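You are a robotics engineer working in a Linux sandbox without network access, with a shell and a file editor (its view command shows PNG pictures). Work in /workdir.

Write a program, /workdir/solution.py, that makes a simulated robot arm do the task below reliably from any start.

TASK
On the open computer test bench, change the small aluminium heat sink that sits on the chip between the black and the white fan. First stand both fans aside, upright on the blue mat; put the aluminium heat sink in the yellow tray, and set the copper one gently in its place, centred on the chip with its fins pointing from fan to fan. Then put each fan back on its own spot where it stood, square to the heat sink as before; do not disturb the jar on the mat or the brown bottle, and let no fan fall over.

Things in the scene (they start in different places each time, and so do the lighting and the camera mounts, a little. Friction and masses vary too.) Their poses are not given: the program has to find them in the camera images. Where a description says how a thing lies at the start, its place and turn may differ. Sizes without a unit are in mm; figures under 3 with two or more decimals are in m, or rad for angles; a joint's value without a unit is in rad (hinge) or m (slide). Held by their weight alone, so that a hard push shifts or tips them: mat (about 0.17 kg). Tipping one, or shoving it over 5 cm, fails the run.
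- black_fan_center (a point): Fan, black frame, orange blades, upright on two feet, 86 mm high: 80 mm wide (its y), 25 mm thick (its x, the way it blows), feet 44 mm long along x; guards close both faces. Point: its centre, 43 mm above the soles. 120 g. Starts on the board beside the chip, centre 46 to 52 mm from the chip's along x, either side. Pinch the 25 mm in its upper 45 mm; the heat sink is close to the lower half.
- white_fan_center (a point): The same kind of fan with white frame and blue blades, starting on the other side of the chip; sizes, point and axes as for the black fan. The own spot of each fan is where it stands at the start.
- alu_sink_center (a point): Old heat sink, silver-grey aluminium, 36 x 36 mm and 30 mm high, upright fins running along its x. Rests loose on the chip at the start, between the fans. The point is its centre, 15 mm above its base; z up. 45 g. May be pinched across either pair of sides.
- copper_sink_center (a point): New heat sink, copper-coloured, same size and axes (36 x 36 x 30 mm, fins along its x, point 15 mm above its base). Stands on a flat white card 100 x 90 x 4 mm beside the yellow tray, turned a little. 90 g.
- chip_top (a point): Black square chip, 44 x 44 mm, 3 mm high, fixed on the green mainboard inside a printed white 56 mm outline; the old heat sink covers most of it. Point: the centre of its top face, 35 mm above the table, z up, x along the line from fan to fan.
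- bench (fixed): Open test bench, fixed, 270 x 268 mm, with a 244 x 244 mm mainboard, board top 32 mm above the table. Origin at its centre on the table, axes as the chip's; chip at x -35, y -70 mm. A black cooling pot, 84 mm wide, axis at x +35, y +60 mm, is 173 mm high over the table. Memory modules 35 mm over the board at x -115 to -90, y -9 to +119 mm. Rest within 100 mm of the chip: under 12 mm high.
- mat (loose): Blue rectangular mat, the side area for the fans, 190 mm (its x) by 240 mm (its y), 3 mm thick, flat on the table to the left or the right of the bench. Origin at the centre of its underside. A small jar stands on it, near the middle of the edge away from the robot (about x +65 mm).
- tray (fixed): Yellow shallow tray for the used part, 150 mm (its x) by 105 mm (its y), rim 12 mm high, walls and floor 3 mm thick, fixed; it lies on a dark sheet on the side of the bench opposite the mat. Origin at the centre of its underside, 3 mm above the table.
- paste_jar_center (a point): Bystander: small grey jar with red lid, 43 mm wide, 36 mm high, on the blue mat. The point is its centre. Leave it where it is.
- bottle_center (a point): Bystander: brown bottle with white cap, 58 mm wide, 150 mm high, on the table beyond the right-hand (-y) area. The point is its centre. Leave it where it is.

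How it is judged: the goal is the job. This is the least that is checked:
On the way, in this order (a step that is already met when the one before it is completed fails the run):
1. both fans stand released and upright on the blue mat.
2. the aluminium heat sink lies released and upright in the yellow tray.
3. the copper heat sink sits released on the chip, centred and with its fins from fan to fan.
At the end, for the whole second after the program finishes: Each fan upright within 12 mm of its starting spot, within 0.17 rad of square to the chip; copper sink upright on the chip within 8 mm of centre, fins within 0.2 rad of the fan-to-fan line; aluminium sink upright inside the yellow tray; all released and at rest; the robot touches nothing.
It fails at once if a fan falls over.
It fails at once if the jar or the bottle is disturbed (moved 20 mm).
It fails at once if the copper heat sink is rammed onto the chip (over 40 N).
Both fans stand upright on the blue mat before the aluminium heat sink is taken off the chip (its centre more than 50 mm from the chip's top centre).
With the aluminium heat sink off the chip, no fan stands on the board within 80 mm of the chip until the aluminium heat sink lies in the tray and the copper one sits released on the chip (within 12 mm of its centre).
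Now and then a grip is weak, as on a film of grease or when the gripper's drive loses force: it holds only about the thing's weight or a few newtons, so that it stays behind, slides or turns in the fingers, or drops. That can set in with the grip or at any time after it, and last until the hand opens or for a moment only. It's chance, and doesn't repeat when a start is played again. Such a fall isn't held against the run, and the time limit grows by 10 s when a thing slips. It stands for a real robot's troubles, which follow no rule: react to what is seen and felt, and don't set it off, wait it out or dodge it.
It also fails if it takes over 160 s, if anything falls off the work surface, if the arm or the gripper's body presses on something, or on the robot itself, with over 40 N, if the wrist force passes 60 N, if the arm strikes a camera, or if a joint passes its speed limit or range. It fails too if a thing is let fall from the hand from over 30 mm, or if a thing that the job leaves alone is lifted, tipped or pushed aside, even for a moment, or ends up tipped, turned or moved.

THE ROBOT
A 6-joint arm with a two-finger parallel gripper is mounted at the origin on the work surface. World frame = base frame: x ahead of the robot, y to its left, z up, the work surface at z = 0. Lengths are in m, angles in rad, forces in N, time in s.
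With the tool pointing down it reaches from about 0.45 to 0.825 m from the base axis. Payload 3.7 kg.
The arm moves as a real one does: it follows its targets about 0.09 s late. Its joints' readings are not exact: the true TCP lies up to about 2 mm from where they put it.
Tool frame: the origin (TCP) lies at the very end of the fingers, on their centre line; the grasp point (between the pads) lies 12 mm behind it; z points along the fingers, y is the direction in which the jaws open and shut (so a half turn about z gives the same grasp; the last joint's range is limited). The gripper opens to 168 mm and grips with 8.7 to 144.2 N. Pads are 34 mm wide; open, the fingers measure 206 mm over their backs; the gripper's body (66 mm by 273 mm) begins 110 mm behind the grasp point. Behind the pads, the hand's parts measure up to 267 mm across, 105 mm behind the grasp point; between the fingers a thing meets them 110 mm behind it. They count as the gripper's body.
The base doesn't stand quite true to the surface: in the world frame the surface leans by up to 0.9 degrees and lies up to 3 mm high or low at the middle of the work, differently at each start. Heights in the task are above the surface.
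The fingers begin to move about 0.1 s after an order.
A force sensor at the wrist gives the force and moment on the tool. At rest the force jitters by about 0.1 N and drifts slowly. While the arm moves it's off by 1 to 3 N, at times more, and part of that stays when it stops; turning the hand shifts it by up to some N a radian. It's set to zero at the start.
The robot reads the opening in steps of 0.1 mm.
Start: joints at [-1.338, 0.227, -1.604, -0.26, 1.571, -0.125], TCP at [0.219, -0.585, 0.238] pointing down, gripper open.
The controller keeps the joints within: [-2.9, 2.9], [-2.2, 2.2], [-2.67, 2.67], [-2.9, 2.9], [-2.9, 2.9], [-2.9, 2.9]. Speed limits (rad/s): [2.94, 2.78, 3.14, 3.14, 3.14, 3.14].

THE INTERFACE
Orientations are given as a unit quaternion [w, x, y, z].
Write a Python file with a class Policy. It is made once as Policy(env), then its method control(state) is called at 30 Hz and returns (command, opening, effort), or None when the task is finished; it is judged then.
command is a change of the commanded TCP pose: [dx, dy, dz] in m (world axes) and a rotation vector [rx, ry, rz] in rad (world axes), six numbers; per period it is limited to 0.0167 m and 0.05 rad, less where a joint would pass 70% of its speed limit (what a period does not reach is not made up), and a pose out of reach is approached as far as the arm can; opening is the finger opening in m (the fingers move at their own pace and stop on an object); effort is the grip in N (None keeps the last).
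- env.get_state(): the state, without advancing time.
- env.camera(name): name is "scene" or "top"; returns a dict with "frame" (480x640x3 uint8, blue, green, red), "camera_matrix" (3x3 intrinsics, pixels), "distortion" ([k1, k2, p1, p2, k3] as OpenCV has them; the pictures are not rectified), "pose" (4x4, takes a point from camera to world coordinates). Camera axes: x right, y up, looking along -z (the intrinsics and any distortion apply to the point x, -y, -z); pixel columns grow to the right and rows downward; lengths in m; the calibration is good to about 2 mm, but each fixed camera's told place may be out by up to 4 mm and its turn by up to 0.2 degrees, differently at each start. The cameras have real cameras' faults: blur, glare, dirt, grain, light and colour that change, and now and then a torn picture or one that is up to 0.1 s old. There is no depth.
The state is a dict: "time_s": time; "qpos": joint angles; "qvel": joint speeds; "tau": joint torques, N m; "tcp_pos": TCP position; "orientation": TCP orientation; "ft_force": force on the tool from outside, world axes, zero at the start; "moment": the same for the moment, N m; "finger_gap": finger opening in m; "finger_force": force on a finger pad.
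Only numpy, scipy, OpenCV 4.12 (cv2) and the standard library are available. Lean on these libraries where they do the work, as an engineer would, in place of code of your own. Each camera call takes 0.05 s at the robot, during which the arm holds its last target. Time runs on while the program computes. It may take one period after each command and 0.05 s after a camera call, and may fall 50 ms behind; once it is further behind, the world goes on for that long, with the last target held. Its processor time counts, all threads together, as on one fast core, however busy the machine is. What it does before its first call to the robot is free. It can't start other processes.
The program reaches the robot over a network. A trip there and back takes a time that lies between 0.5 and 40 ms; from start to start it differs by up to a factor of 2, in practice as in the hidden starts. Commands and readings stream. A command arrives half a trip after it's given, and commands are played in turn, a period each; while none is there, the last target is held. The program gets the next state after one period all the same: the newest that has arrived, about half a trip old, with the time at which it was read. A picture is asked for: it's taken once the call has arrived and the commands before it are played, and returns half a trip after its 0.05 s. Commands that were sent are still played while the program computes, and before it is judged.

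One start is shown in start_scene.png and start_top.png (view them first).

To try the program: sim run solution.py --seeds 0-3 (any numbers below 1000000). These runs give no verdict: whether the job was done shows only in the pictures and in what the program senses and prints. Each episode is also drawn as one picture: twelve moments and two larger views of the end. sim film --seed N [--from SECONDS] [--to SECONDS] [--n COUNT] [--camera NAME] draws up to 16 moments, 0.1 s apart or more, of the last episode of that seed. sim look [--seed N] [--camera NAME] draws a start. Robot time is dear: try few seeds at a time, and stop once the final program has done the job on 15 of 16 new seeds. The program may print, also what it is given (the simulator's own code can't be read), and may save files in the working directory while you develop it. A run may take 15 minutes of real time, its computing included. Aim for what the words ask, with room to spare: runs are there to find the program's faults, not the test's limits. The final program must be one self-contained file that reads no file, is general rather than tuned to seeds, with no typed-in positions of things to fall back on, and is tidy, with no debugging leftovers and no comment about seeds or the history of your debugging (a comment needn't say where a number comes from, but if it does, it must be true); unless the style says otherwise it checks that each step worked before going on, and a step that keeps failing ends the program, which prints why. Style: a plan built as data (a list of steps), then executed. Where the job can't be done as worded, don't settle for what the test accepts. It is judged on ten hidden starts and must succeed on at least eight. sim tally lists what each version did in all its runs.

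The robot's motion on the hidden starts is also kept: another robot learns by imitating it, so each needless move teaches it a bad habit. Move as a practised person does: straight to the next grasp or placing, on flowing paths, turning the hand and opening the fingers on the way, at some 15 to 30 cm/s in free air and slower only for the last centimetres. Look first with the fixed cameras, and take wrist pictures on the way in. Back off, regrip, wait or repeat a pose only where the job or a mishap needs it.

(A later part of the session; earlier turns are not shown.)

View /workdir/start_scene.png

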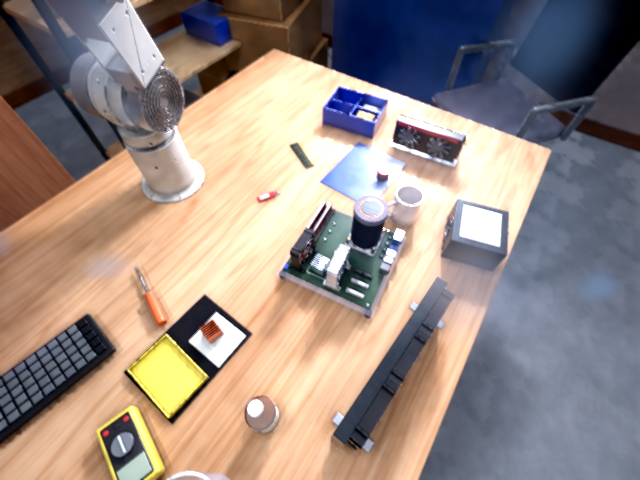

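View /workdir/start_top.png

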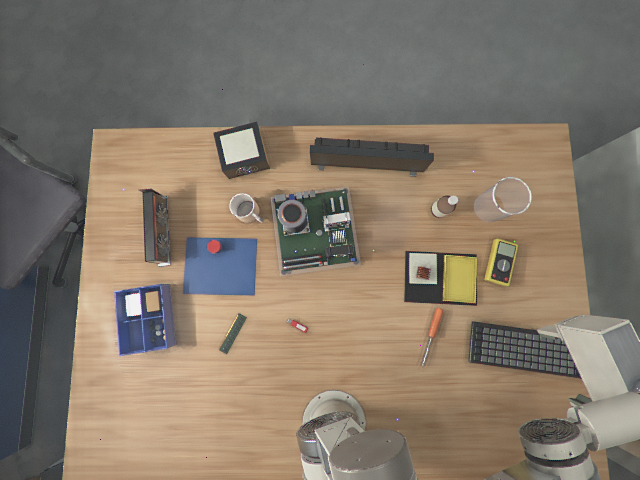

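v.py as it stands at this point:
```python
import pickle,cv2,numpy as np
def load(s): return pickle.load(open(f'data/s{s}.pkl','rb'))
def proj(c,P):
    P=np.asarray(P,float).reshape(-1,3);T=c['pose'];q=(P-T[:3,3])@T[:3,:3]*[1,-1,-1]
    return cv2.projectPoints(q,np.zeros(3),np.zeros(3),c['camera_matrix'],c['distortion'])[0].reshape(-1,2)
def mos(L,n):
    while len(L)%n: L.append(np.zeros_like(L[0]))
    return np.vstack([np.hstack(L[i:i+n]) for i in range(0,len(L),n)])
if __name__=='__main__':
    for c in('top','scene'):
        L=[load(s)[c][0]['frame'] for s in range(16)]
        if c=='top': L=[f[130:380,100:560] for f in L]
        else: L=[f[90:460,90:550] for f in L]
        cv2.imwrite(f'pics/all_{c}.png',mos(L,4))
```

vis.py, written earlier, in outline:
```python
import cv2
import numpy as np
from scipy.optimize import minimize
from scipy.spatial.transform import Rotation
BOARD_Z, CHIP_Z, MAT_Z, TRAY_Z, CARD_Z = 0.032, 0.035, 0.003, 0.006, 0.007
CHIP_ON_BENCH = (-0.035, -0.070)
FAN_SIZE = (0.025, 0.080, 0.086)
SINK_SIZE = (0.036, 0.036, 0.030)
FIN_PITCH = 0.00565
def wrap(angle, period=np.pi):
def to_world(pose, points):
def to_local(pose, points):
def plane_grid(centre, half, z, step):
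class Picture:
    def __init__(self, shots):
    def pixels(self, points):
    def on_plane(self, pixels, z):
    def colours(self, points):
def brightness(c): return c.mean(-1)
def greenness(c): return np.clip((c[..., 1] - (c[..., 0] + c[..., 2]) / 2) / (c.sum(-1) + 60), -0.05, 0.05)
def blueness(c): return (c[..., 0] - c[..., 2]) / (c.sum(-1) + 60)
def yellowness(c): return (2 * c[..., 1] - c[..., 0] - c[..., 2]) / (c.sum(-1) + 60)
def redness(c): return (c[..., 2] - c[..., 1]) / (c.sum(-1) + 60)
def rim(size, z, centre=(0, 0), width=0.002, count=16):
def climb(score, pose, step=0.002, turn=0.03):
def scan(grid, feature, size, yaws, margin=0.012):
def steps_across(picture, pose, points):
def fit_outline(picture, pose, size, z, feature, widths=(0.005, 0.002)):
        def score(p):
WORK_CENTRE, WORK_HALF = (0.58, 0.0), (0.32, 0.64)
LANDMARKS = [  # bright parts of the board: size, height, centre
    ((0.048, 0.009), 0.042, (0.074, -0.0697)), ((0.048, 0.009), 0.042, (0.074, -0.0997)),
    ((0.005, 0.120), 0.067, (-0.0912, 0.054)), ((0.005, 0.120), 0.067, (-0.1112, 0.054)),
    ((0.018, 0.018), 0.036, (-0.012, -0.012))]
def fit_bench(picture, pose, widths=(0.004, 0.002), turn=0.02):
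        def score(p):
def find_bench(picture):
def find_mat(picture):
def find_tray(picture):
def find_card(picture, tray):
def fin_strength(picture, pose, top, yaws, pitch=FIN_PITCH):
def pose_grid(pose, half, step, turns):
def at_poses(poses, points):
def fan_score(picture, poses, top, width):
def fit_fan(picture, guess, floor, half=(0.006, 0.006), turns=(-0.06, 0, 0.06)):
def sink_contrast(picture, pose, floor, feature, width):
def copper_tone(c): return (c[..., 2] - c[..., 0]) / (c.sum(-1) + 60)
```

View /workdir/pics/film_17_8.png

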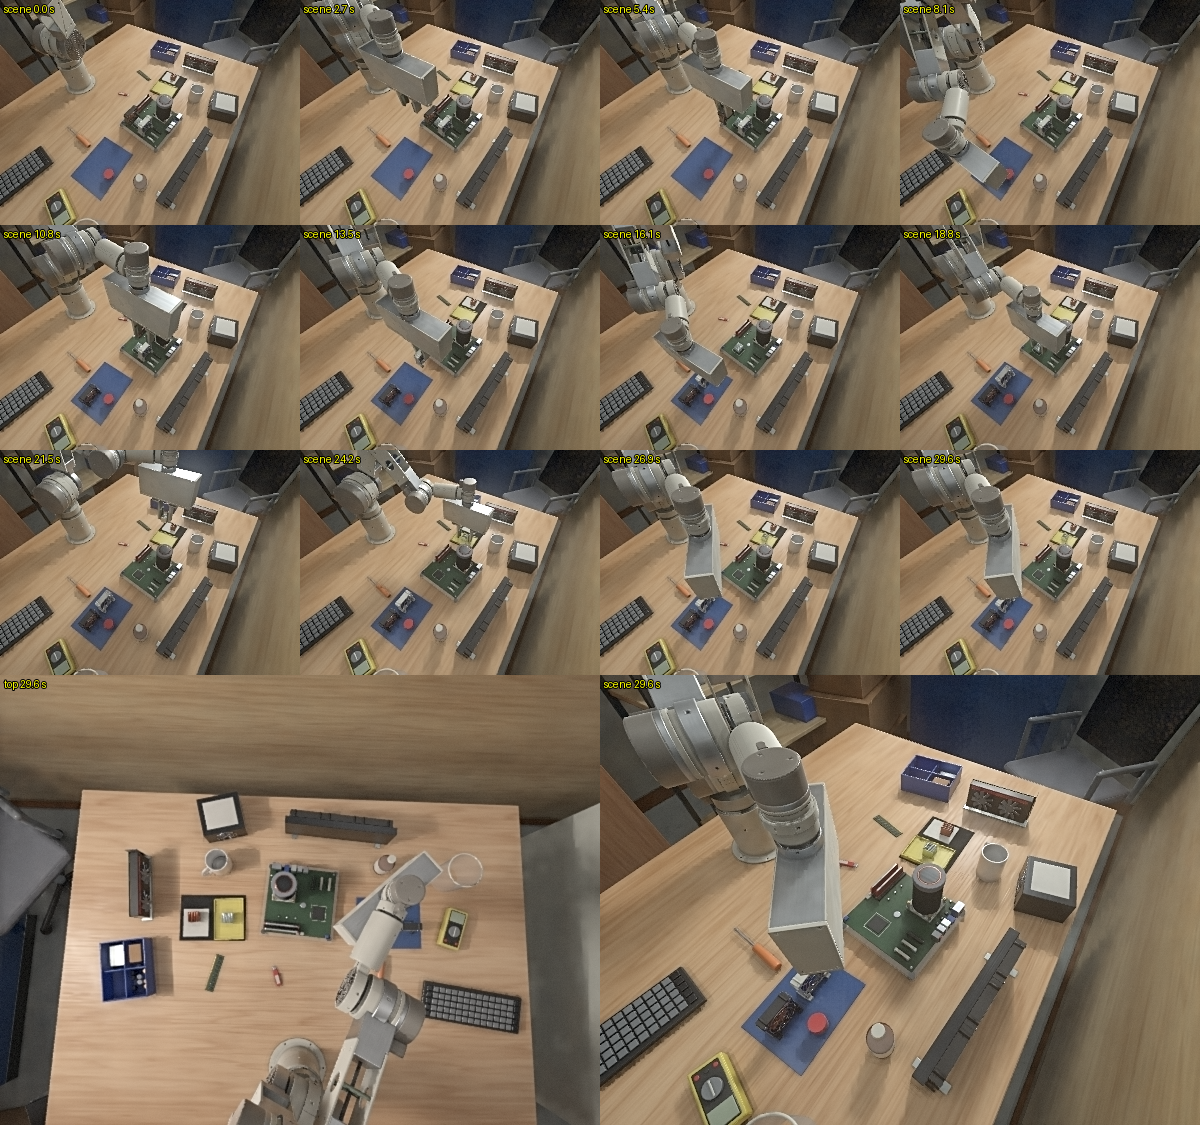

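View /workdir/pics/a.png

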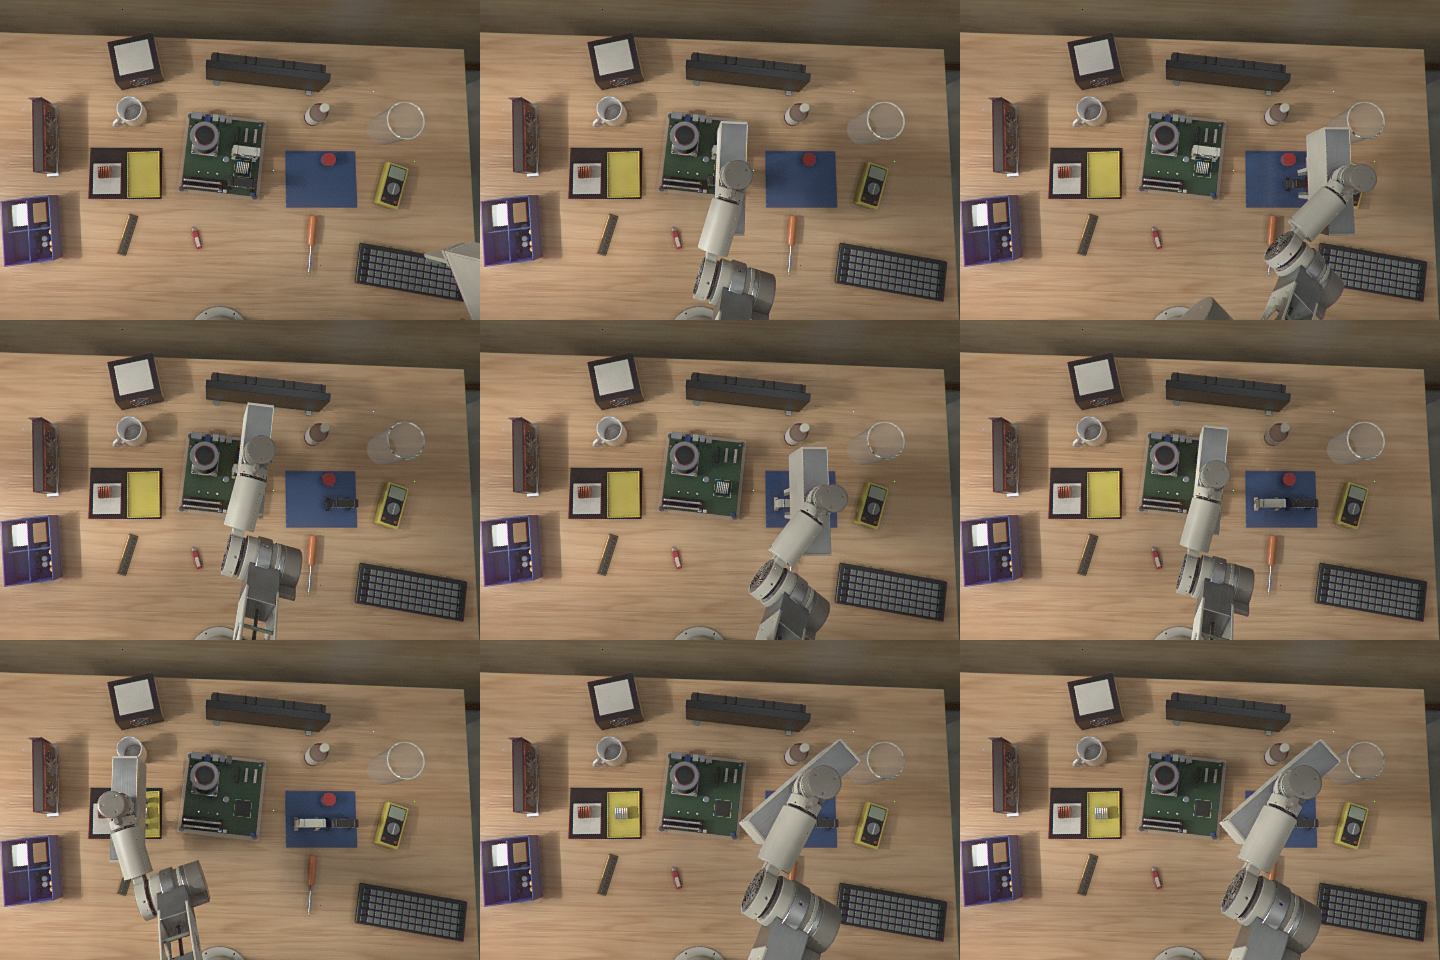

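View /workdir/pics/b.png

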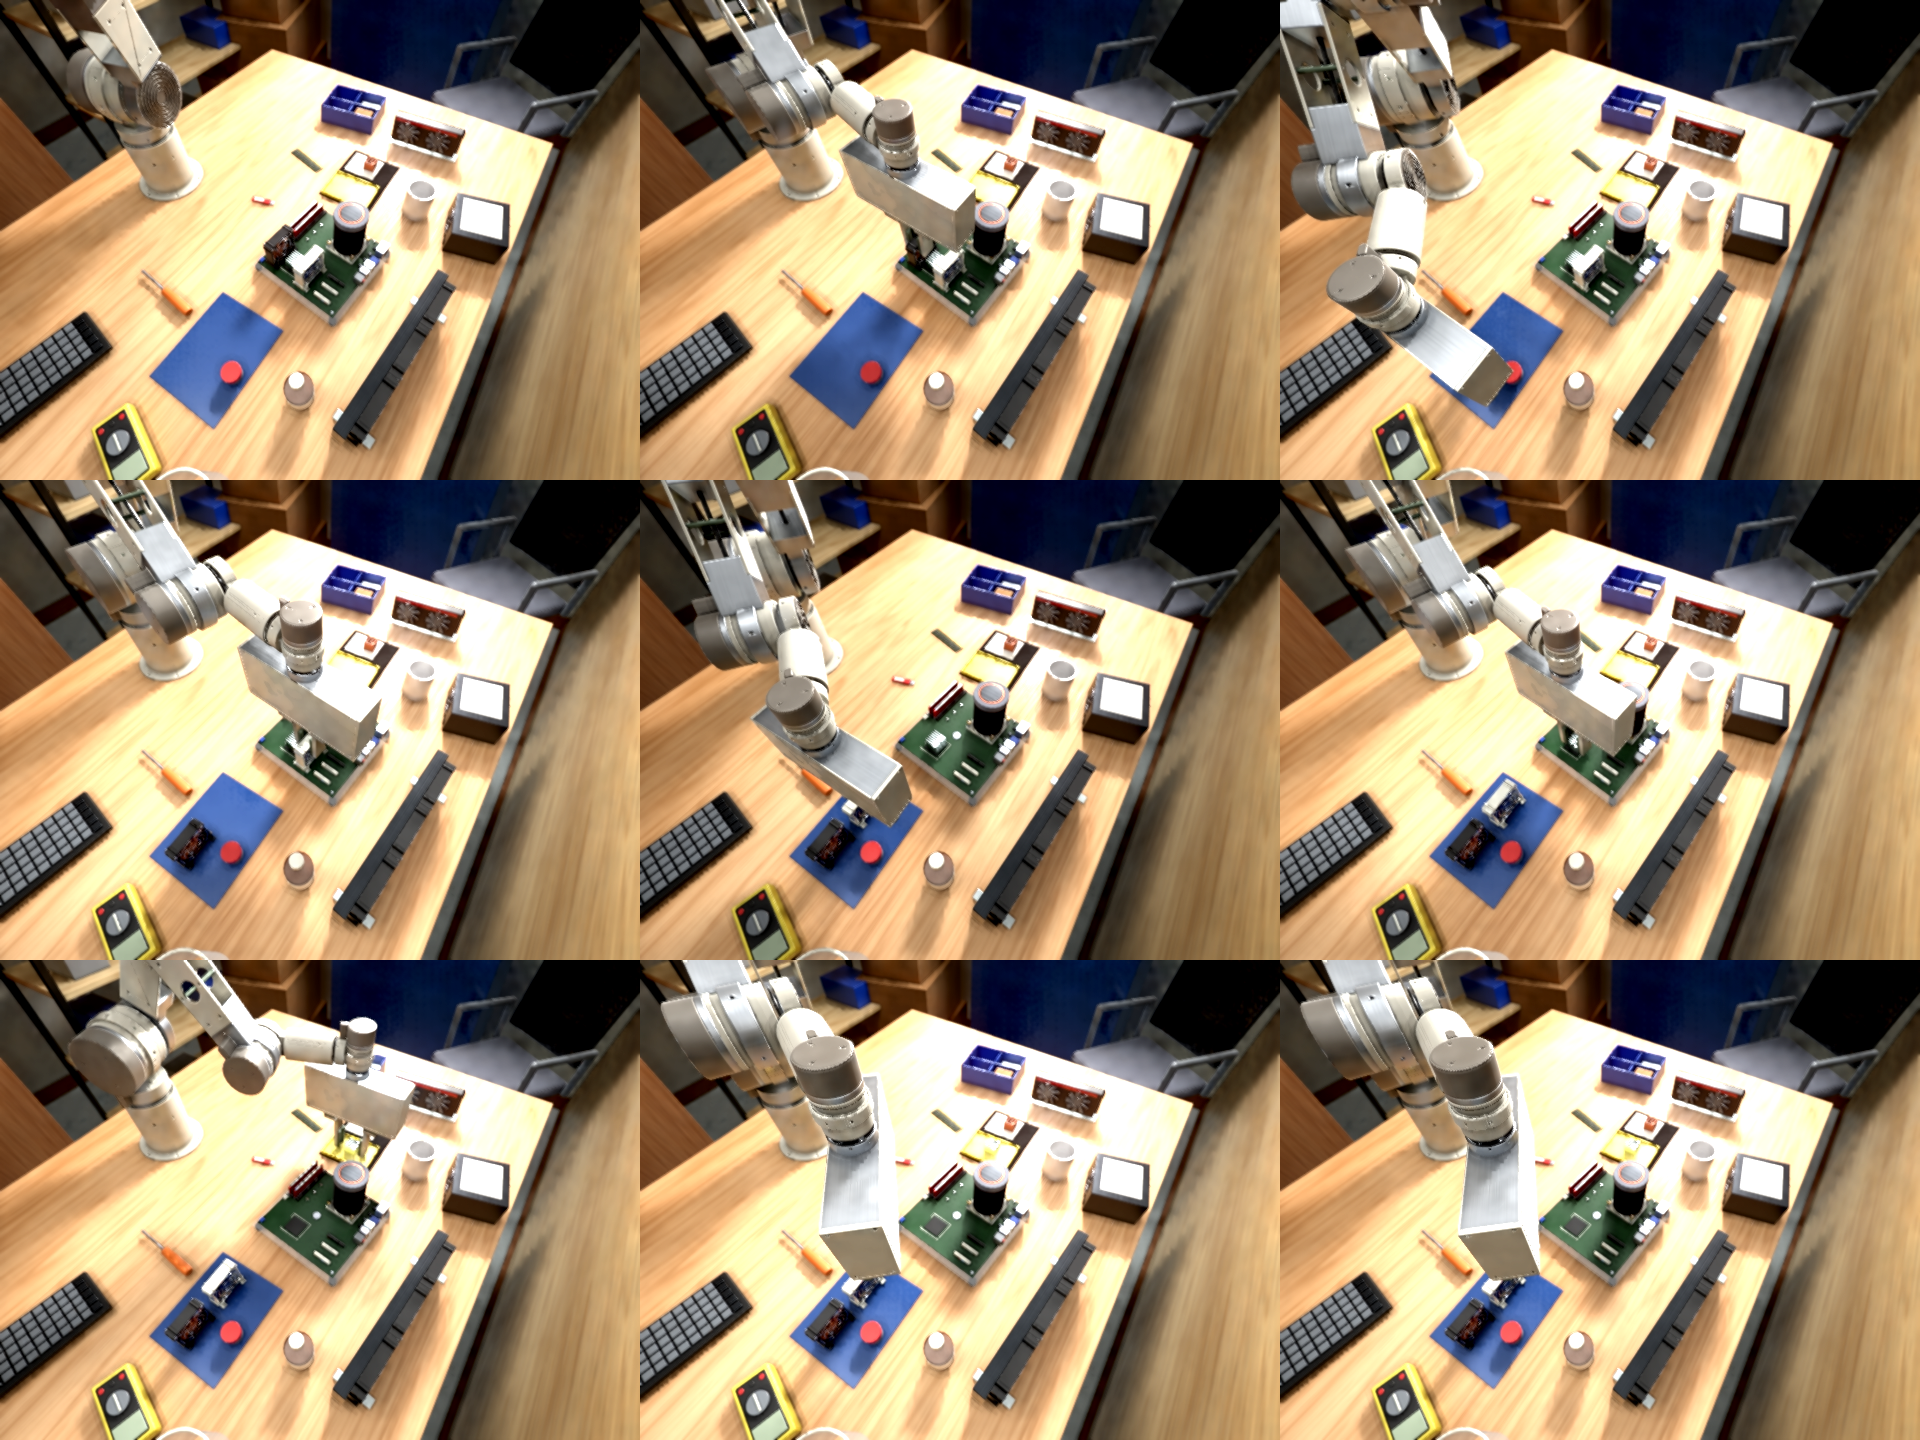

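```bash
cd /workdir; cp data/run.pkl data/run0.pkl; cat > h.py <<'E'
from v import *
from vis import *
log,pics=pickle.load(open('data/run0.pkl','rb'))
L=[]
for k in (1,2,5,6):
  tag,st,t,s=pics[k]
  print(st['qpos'].round(3),st['tcp_pos'].round(3))
  for c in (t,s):
    v=Picture([c]);R=Rotation.from_quat(st['orientation'],scalar_first=True)
    h=70 if c is t else 105;K=420/h/2*1.15
    o=v.pixels(st['tcp_pos']+[0,0,.2]).round().astype(int)-h
    im=cv2.warpAffine(v.image,np.array([[K,0,(-o[0]+.5)*K-.5],[0,K,(-o[1]+.5)*K-.5]]),(483,483),flags=cv2.INTER_CUBIC).clip(0,255).astype(np.uint8)
    for z,col in((.122,(255,0,255)),(.24,(0,255,0))):
        P=R.apply(np.array([[-1,-1,1],[-1,1,1],[1,1,1],[1,-1,1]])*[.033,.1365,-z])+st['tcp_pos']
        cv2.polylines(im,[(((v.pixels(P)-o+.5)*K-.5)*16).astype(np.int32)],True,col,1,cv2.LINE_AA,4)
    L.append(im)
cv2.imwrite('pics/a.png',mos(L,4))
E
python3 h.py
```

View /workdir/pics/a.png

```text
[-0.276  0.142 -2.277 -0.85   1.569  1.314] [ 0.496 -0.06   0.084]
[-0.781  0.521 -1.851 -0.803  1.569  0.766] [ 0.497 -0.384  0.052]
[-0.252  0.364 -2.148 -0.945  1.569  1.398] [ 0.544 -0.06   0.046]
[ 0.338  0.516 -2.047 -0.991  1.569  1.878] [0.515 0.263 0.014]
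```

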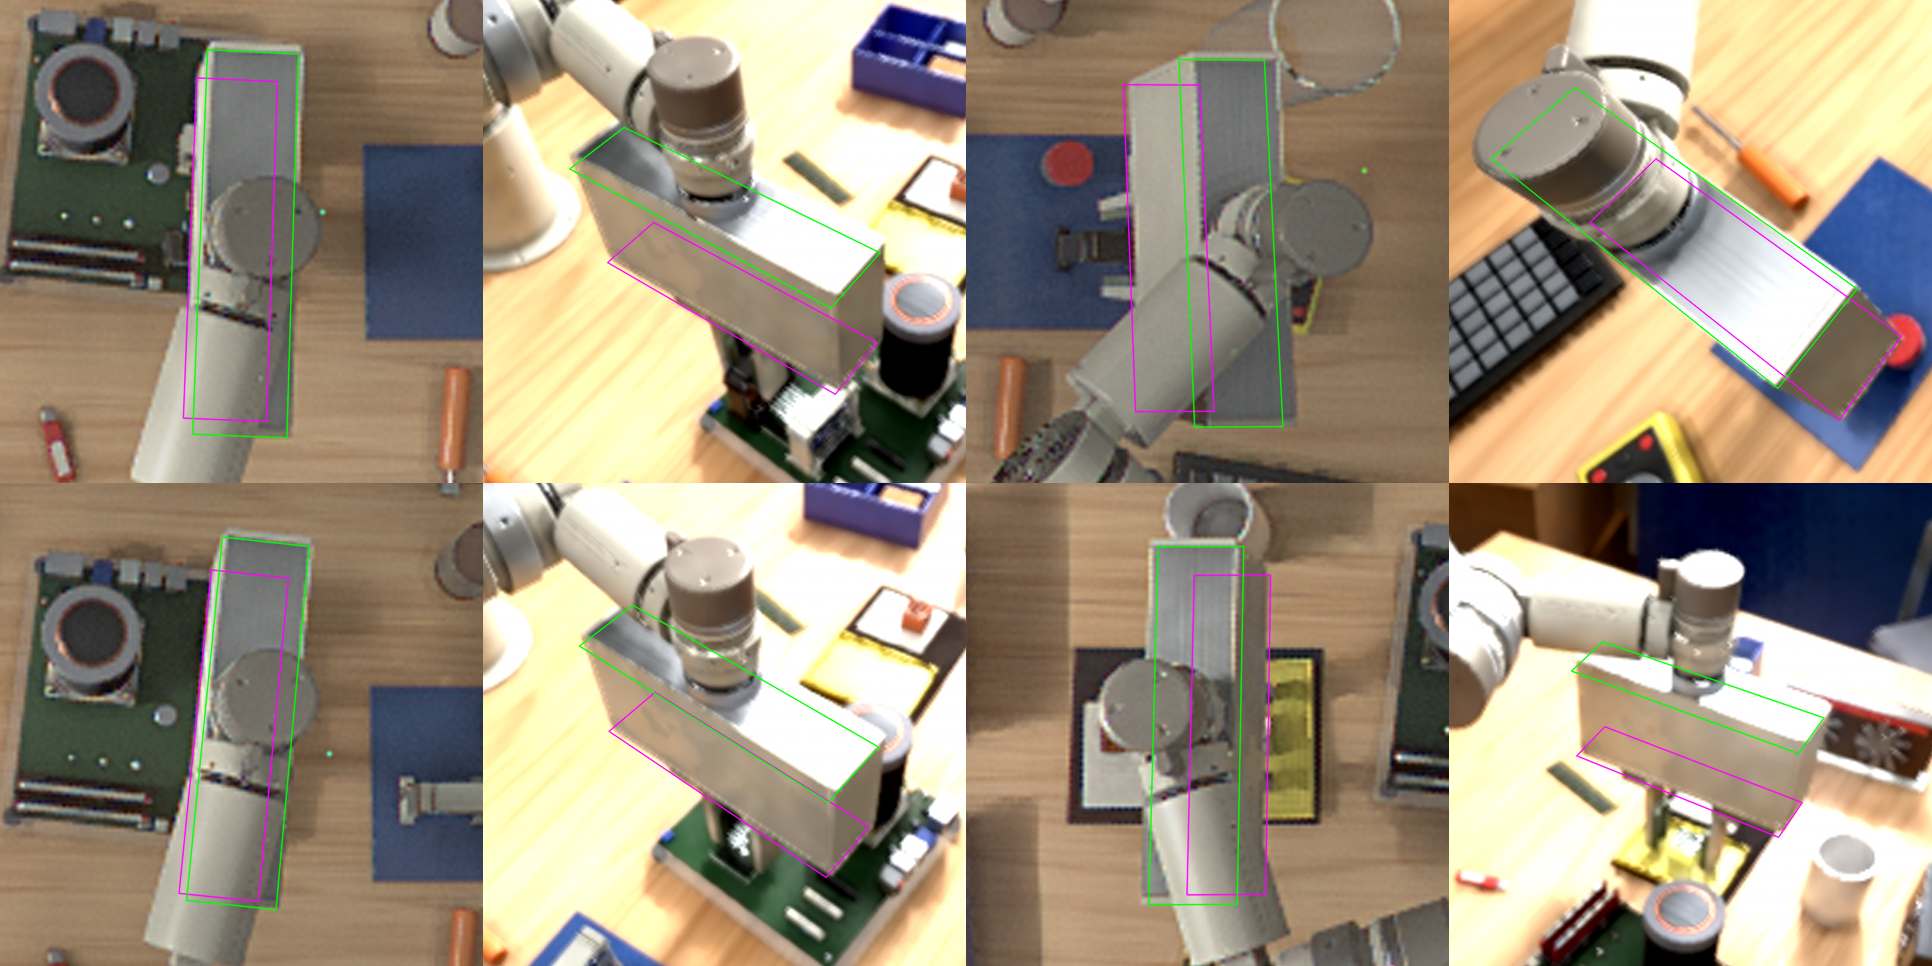

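```bash
cd /workdir; cat > b.py <<'E'
from v import *
from vis import *
L=[]
for s in (4,7,12):
  d=load(s)
  for c,box in(('top',(380,140,560,320)),('scene',(130,300,310,480)),('top',(110,150,290,330)),('scene',(330,70,510,250))):
    L.append(cv2.resize(Picture(d[c]).image[box[1]:box[3],box[0]:box[2]],None,fx=2.7,fy=2.7,interpolation=cv2.INTER_CUBIC).clip(0,255).astype(np.uint8))
cv2.imwrite('pics/a.png',mos(L,4))
L=[]
for s in (4,12):
 d=load(s)
 for z in (.11,.13,.15,.17):
  g=plane_grid((.64,-.47),(.16,.2),z,.0009)[::-1,::-1];a=Picture(d['top']).colours(g);b=Picture(d['scene']).colours(g)
  L.append(np.dstack([a[...,0],a[...,0],b[...,0]]).astype(np.uint8))
 for z in (.09,.11,.13,.15):
  g=plane_grid((.6,.47),(.16,.2),z,.0009)[::-1,::-1];a=Picture(d['top']).colours(g);b=Picture(d['scene']).colours(g)
  L.append(np.dstack([a[...,2],a[...,2],b[...,2]]).astype(np.uint8))
cv2.imwrite('pics/b.png',mos(L,4))
E
python3 b.py
```

View /workdir/pics/a.png

View /workdir/pics/b.png

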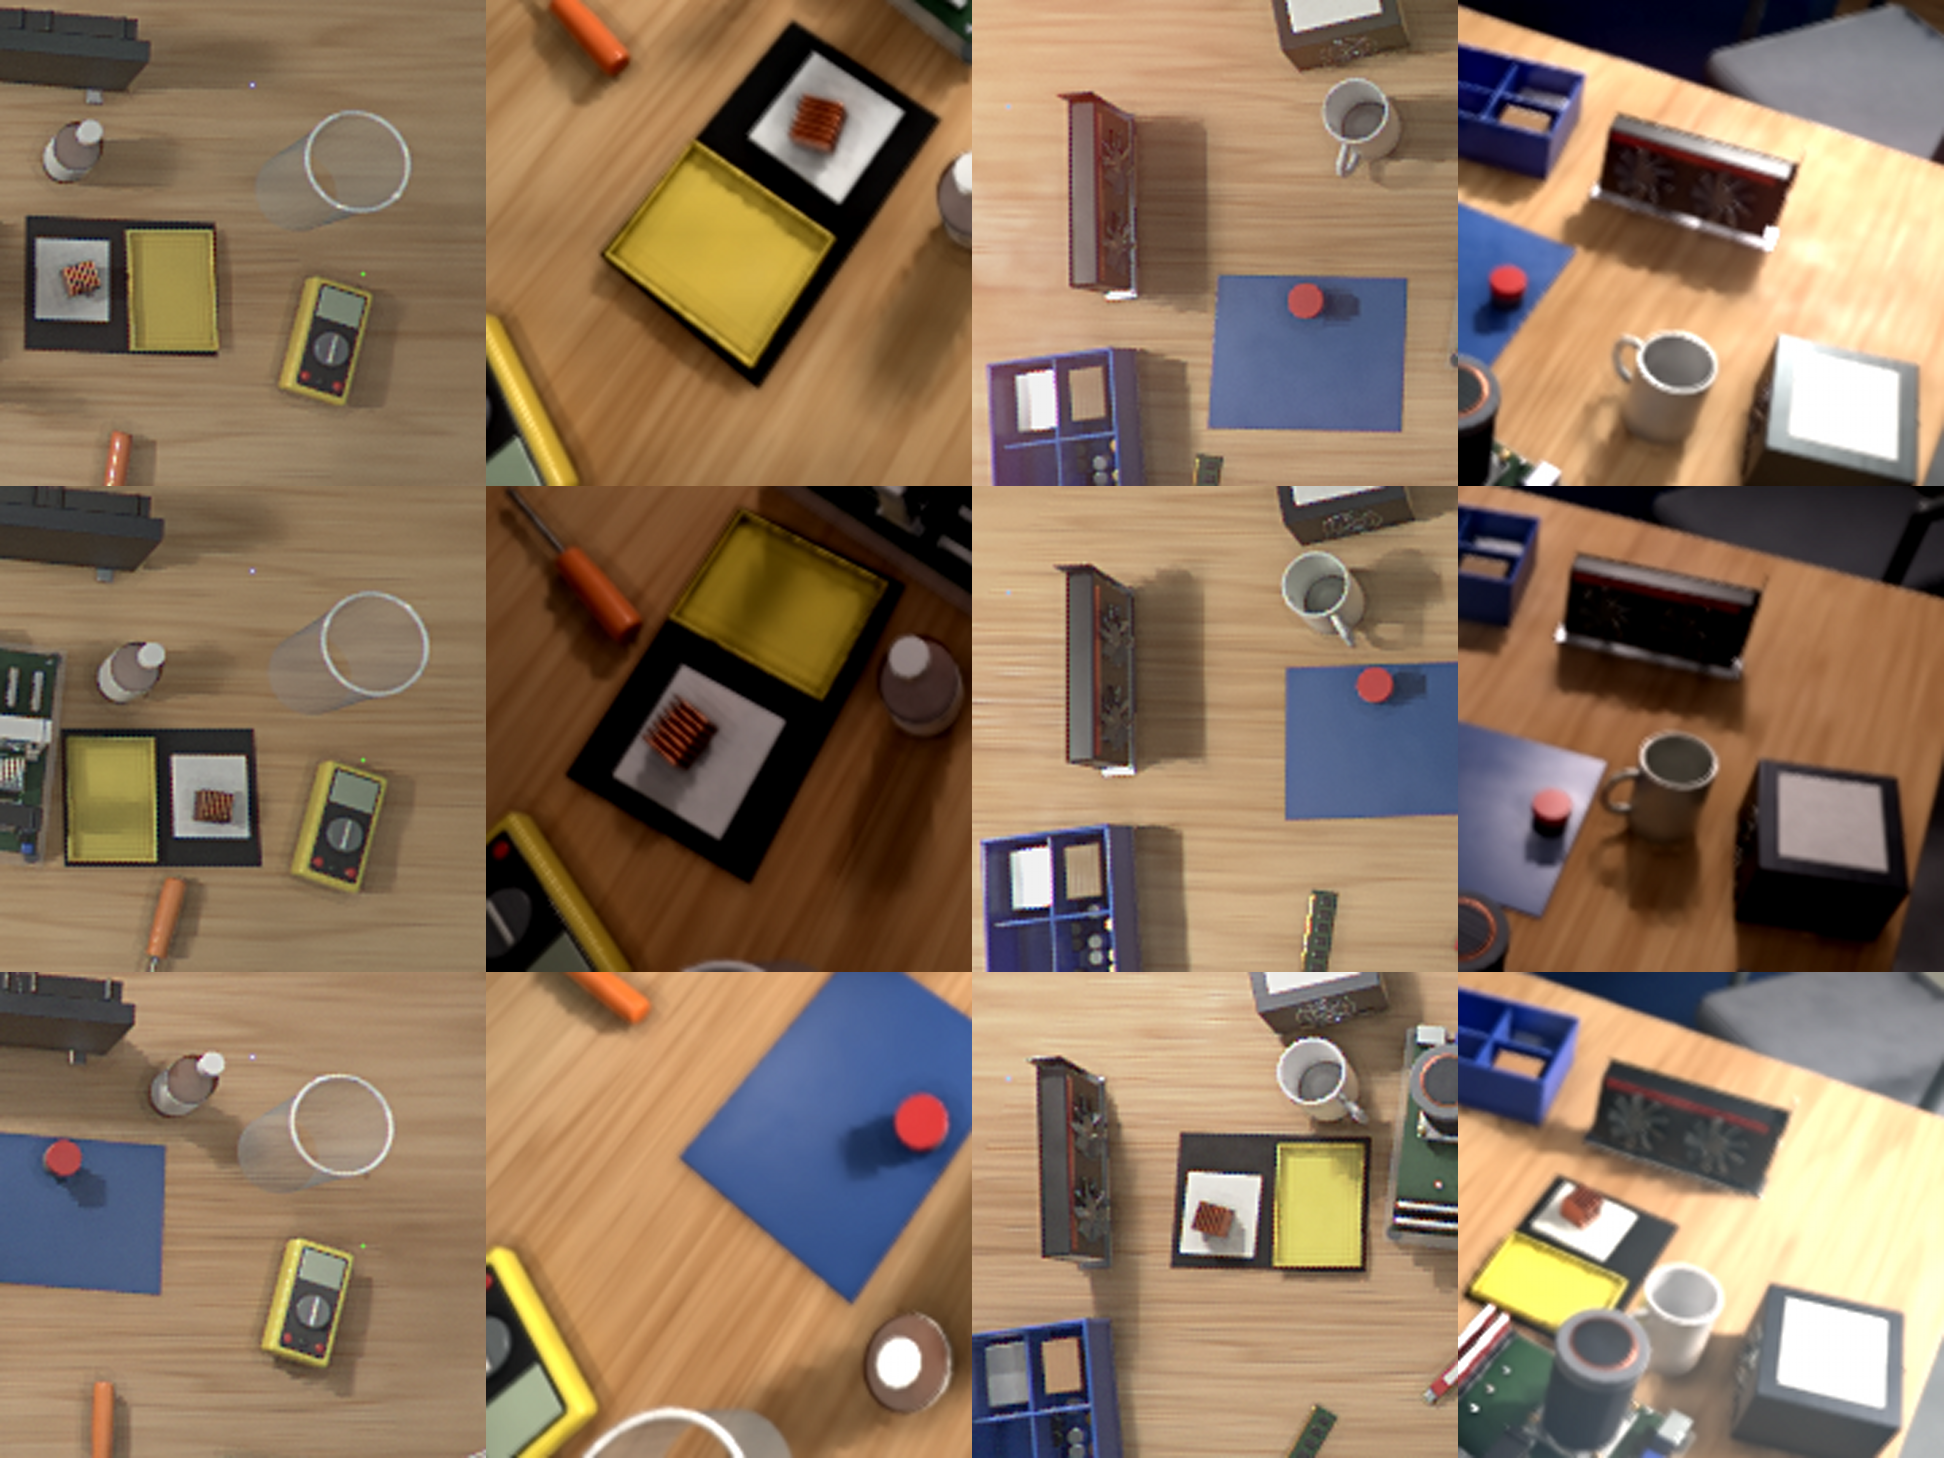

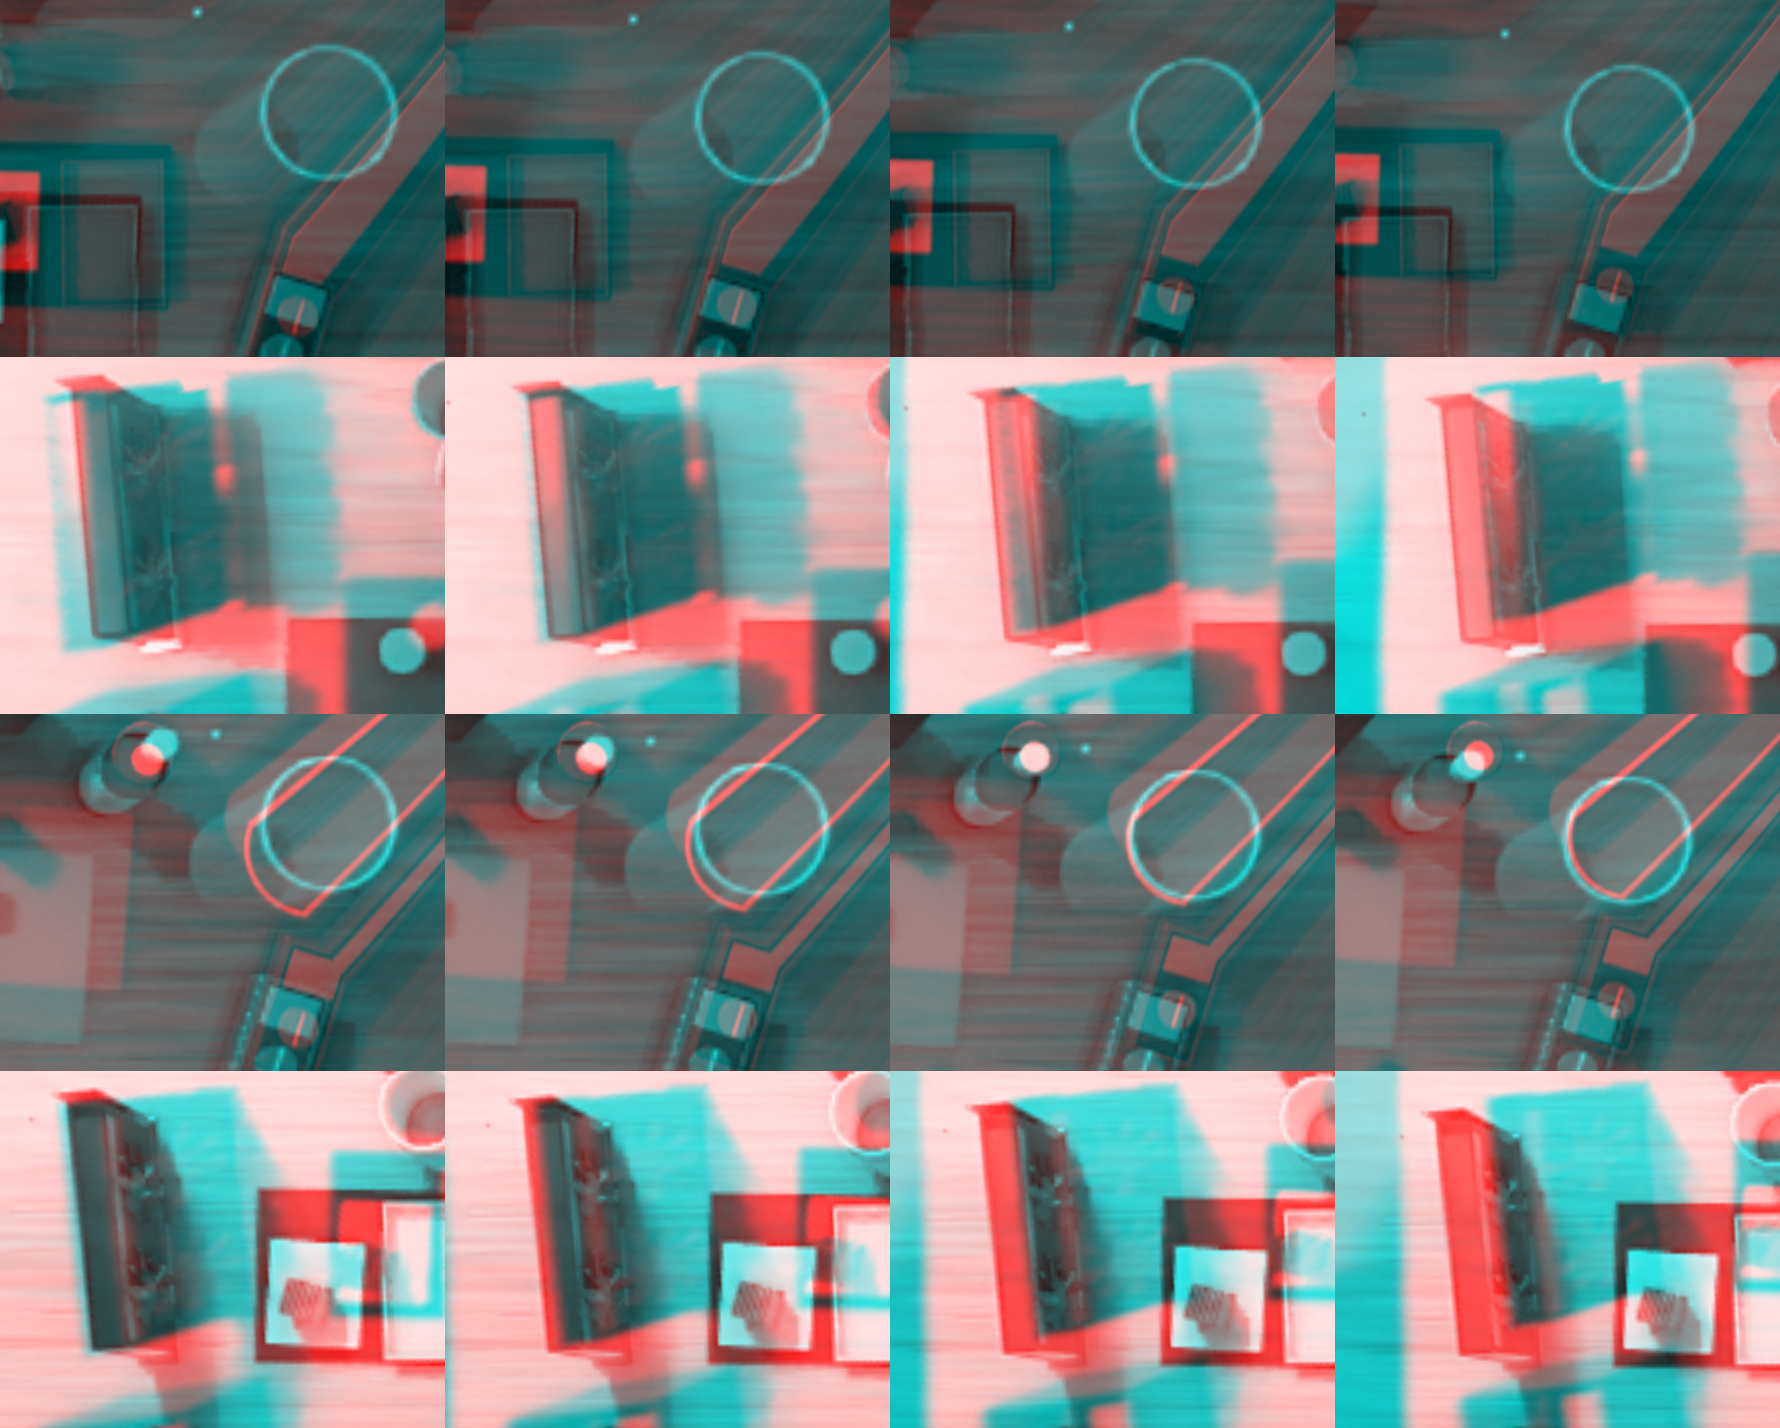

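```bash
cd /workdir; cat > h2.py <<'E'
from v import *
from vis import *
from scipy.optimize import least_squares
log,pics=pickle.load(open('data/run0.pkl','rb'))
bg=Picture([pics[0][2]]);L=[]
def boost(c):
    g=c.mean(-1,keepdims=True);return g+3*(c-g)
for k in range(1,9):
    tag,st,t,s=pics[k];v=Picture([t]);R=Rotation.from_quat(st['orientation'],scalar_first=True)
    g=plane_grid(st['tcp_pos'][:2],(.19,.12),st['tcp_pos'][2]+.265,.0005)[::-1,::-1]
    im=v.colours(g).astype(np.uint8)
    D=np.linalg.norm(boost(v.colours(g))-boost(bg.colours(g)),axis=-1)
    for z,col in((.122,(255,0,255)),(.265,(0,255,0))):
        P=R.apply(np.array([[-1,-1,1],[-1,1,1],[1,1,1],[1,-1,1]])*[.033,.1365,-z])+st['tcp_pos']
        P=v.on_plane(v.pixels(P),g[0,0,2]);q=(g[0,0,:2]-P[:,:2])[:,::-1]/.0005
        for p in q: cv2.circle(im,tuple(p.round().astype(int)),2,col,-1)
    L.append(im)
    #L.append(np.dstack([D.clip(0,255)]*3).astype(np.uint8))
cv2.imwrite('pics/a.png',mos(L,4))
def find_round(picture,centre,half,z,radius,ring):
    grid=plane_grid(centre,half,z,.002);f=picture.colours(grid)[...,0]
    r=np.linalg.norm(plane_grid((0,0),(radius+.009,)*2,0,.002),axis=-1)
    i=abs(r-radius)<.002 if ring else r<radius-.002;o=(abs(r-radius)>.003)&(abs(r-radius)<.008)&~i
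    R=cv2.filter2D(f,-1,np.float32(i/i.sum()-o/o.sum()));k=np.unravel_index(R.argmax(),R.shape);return grid[k].round(3),int(R[k])
for s in range(16):
    v=Picture(load(s)['top']);print(s,find_round(v,(.74,-.37),(.12,.16),.15,.014,0),find_round(v,(.69,-.55),(.12,.12),.16,.056,1))
E
python3 h2.py
```

View /workdir/pics/a.png

```text
0 (array([ 0.732, -0.284,  0.15 ]), 93) (array([ 0.692, -0.536,  0.16 ]), 49)
1 (array([ 0.694, -0.294,  0.15 ]), 119) (array([ 0.69 , -0.528,  0.16 ]), 46)
2 (array([ 0.68 , -0.348,  0.15 ]), 84) (array([ 0.694, -0.536,  0.16 ]), 44)
3 (array([ 0.756, -0.334,  0.15 ]), 72) (array([ 0.69, -0.54,  0.16]), 40)
4 (array([ 0.722, -0.244,  0.15 ]), 90) (array([ 0.688, -0.538,  0.16 ]), 51)
5 (array([ 0.74 , -0.274,  0.15 ]), 130) (array([ 0.686, -0.534,  0.16 ]), 53)
6 (array([ 0.724, -0.336,  0.15 ]), 96) (array([ 0.692, -0.54 ,  0.16 ]), 52)
7 (array([ 0.672, -0.3  ,  0.15 ]), 88) (array([ 0.688, -0.538,  0.16 ]), 51)
8 (array([ 0.724, -0.296,  0.15 ]), 69) (array([ 0.692, -0.54 ,  0.16 ]), 38)
9 (array([ 0.746, -0.344,  0.15 ]), 114) (array([ 0.698, -0.536,  0.16 ]), 60)
10 (array([ 0.712, -0.288,  0.15 ]), 104) (array([ 0.69 , -0.538,  0.16 ]), 54)
11 (array([ 0.682, -0.312,  0.15 ]), 85) (array([ 0.688, -0.538,  0.16 ]), 47)
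12 (array([ 0.762, -0.398,  0.15 ]), 107) (array([ 0.69 , -0.538,  0.16 ]), 61)
13 (array([ 0.7  , -0.276,  0.15 ]), 77) (array([ 0.694, -0.538,  0.16 ]), 45)
14 (array([ 0.74 , -0.288,  0.15 ]), 111) (array([ 0.69 , -0.536,  0.16 ]), 60)
15 (array([ 0.74 , -0.256,  0.15 ]), 116) (array([ 0.688, -0.532,  0.16 ]), 53)
```

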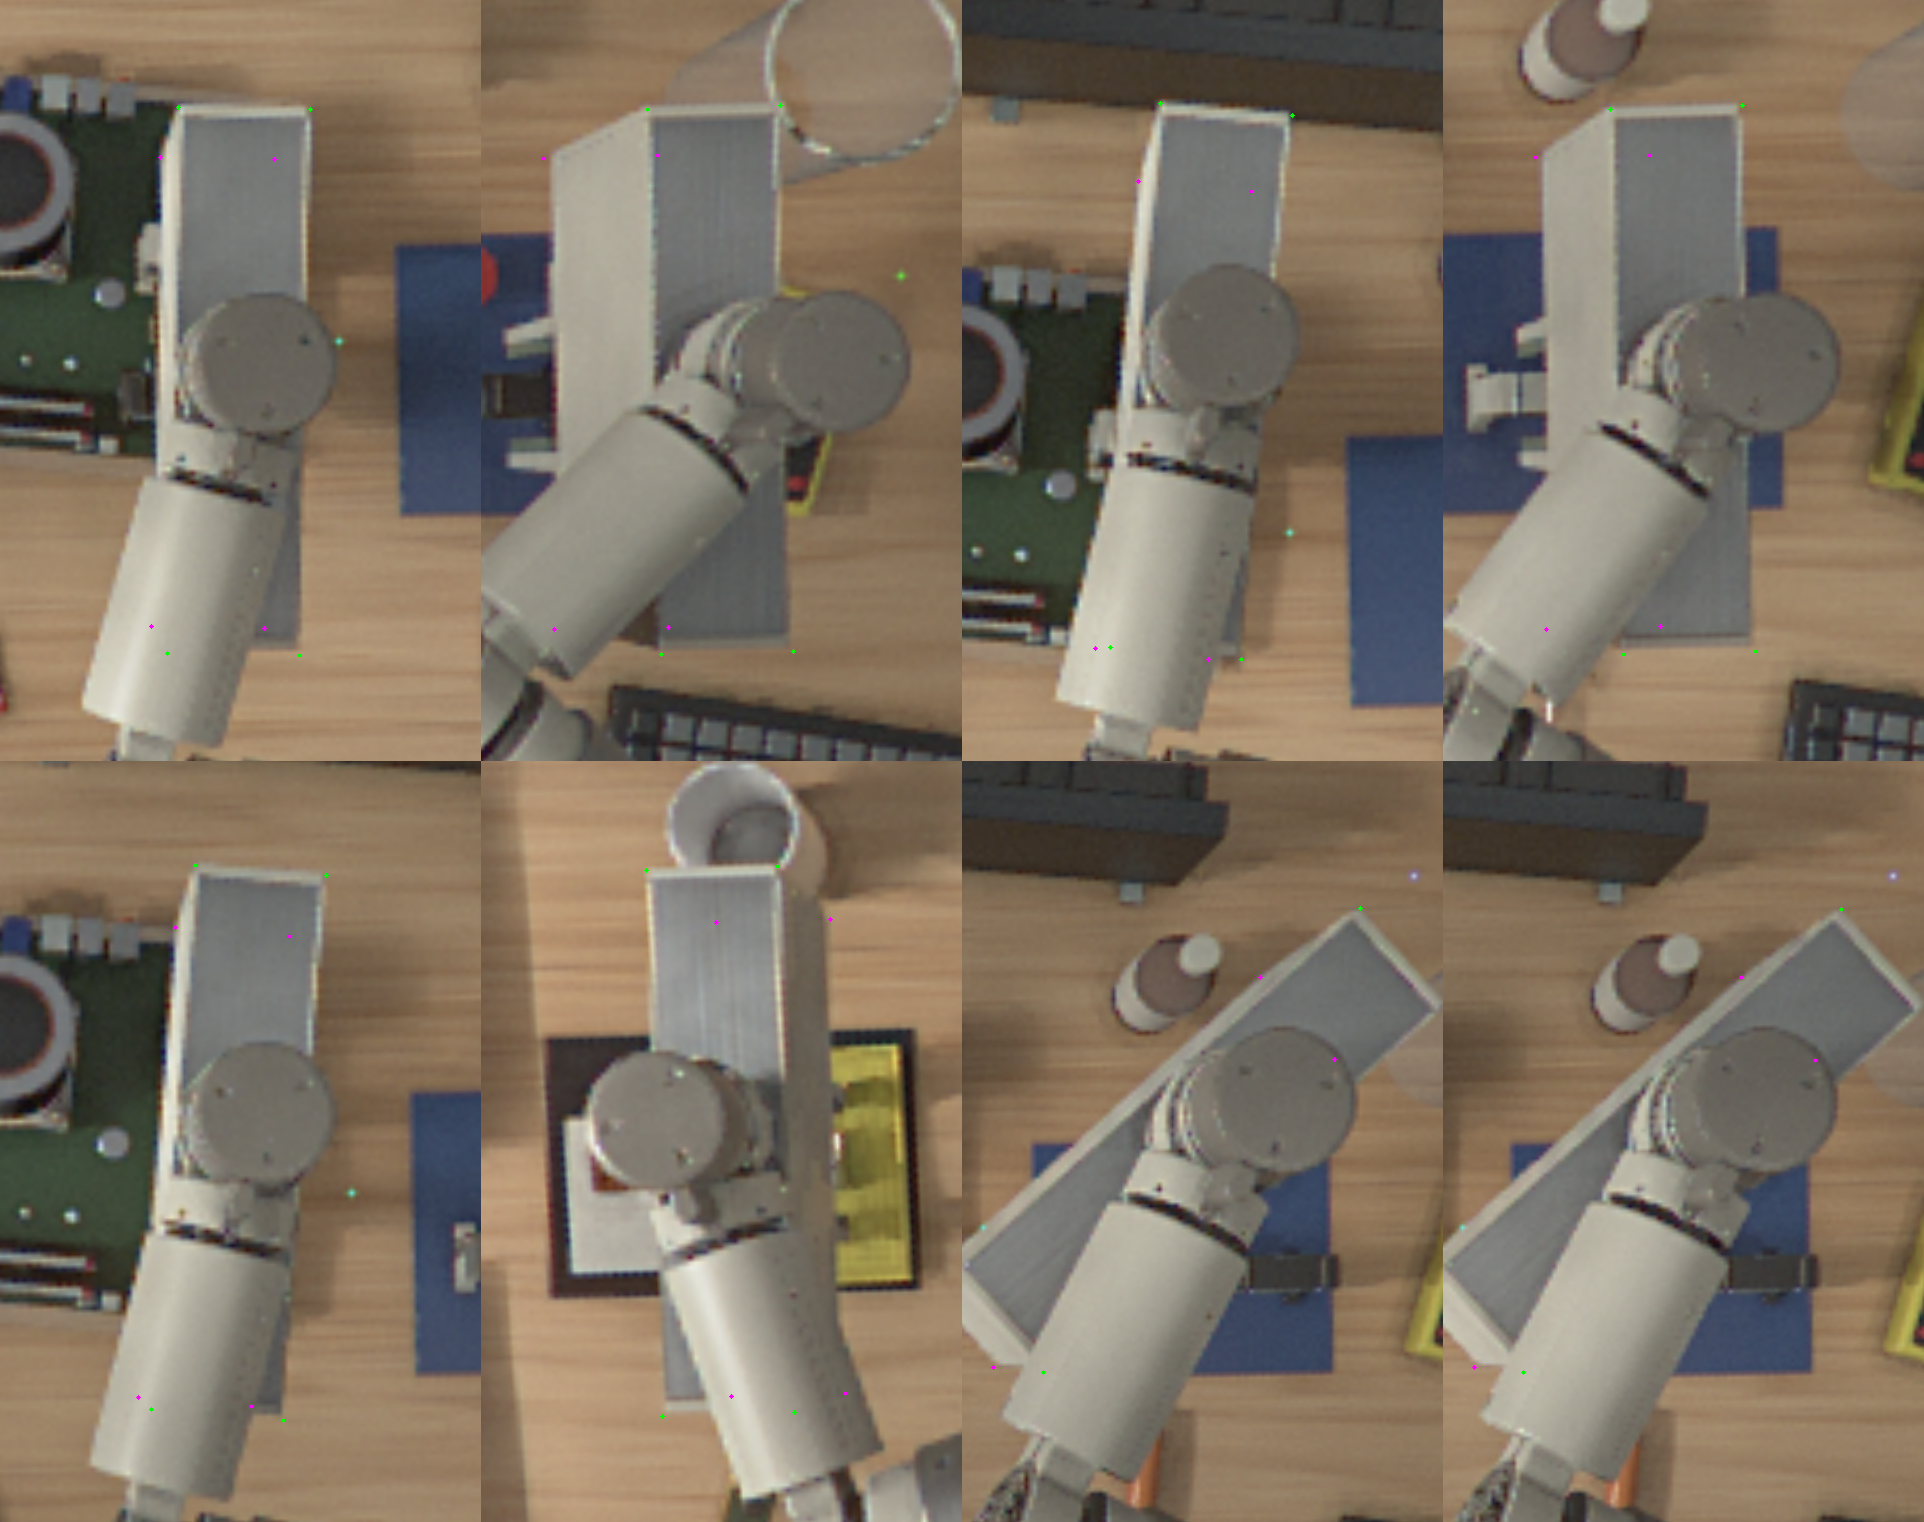

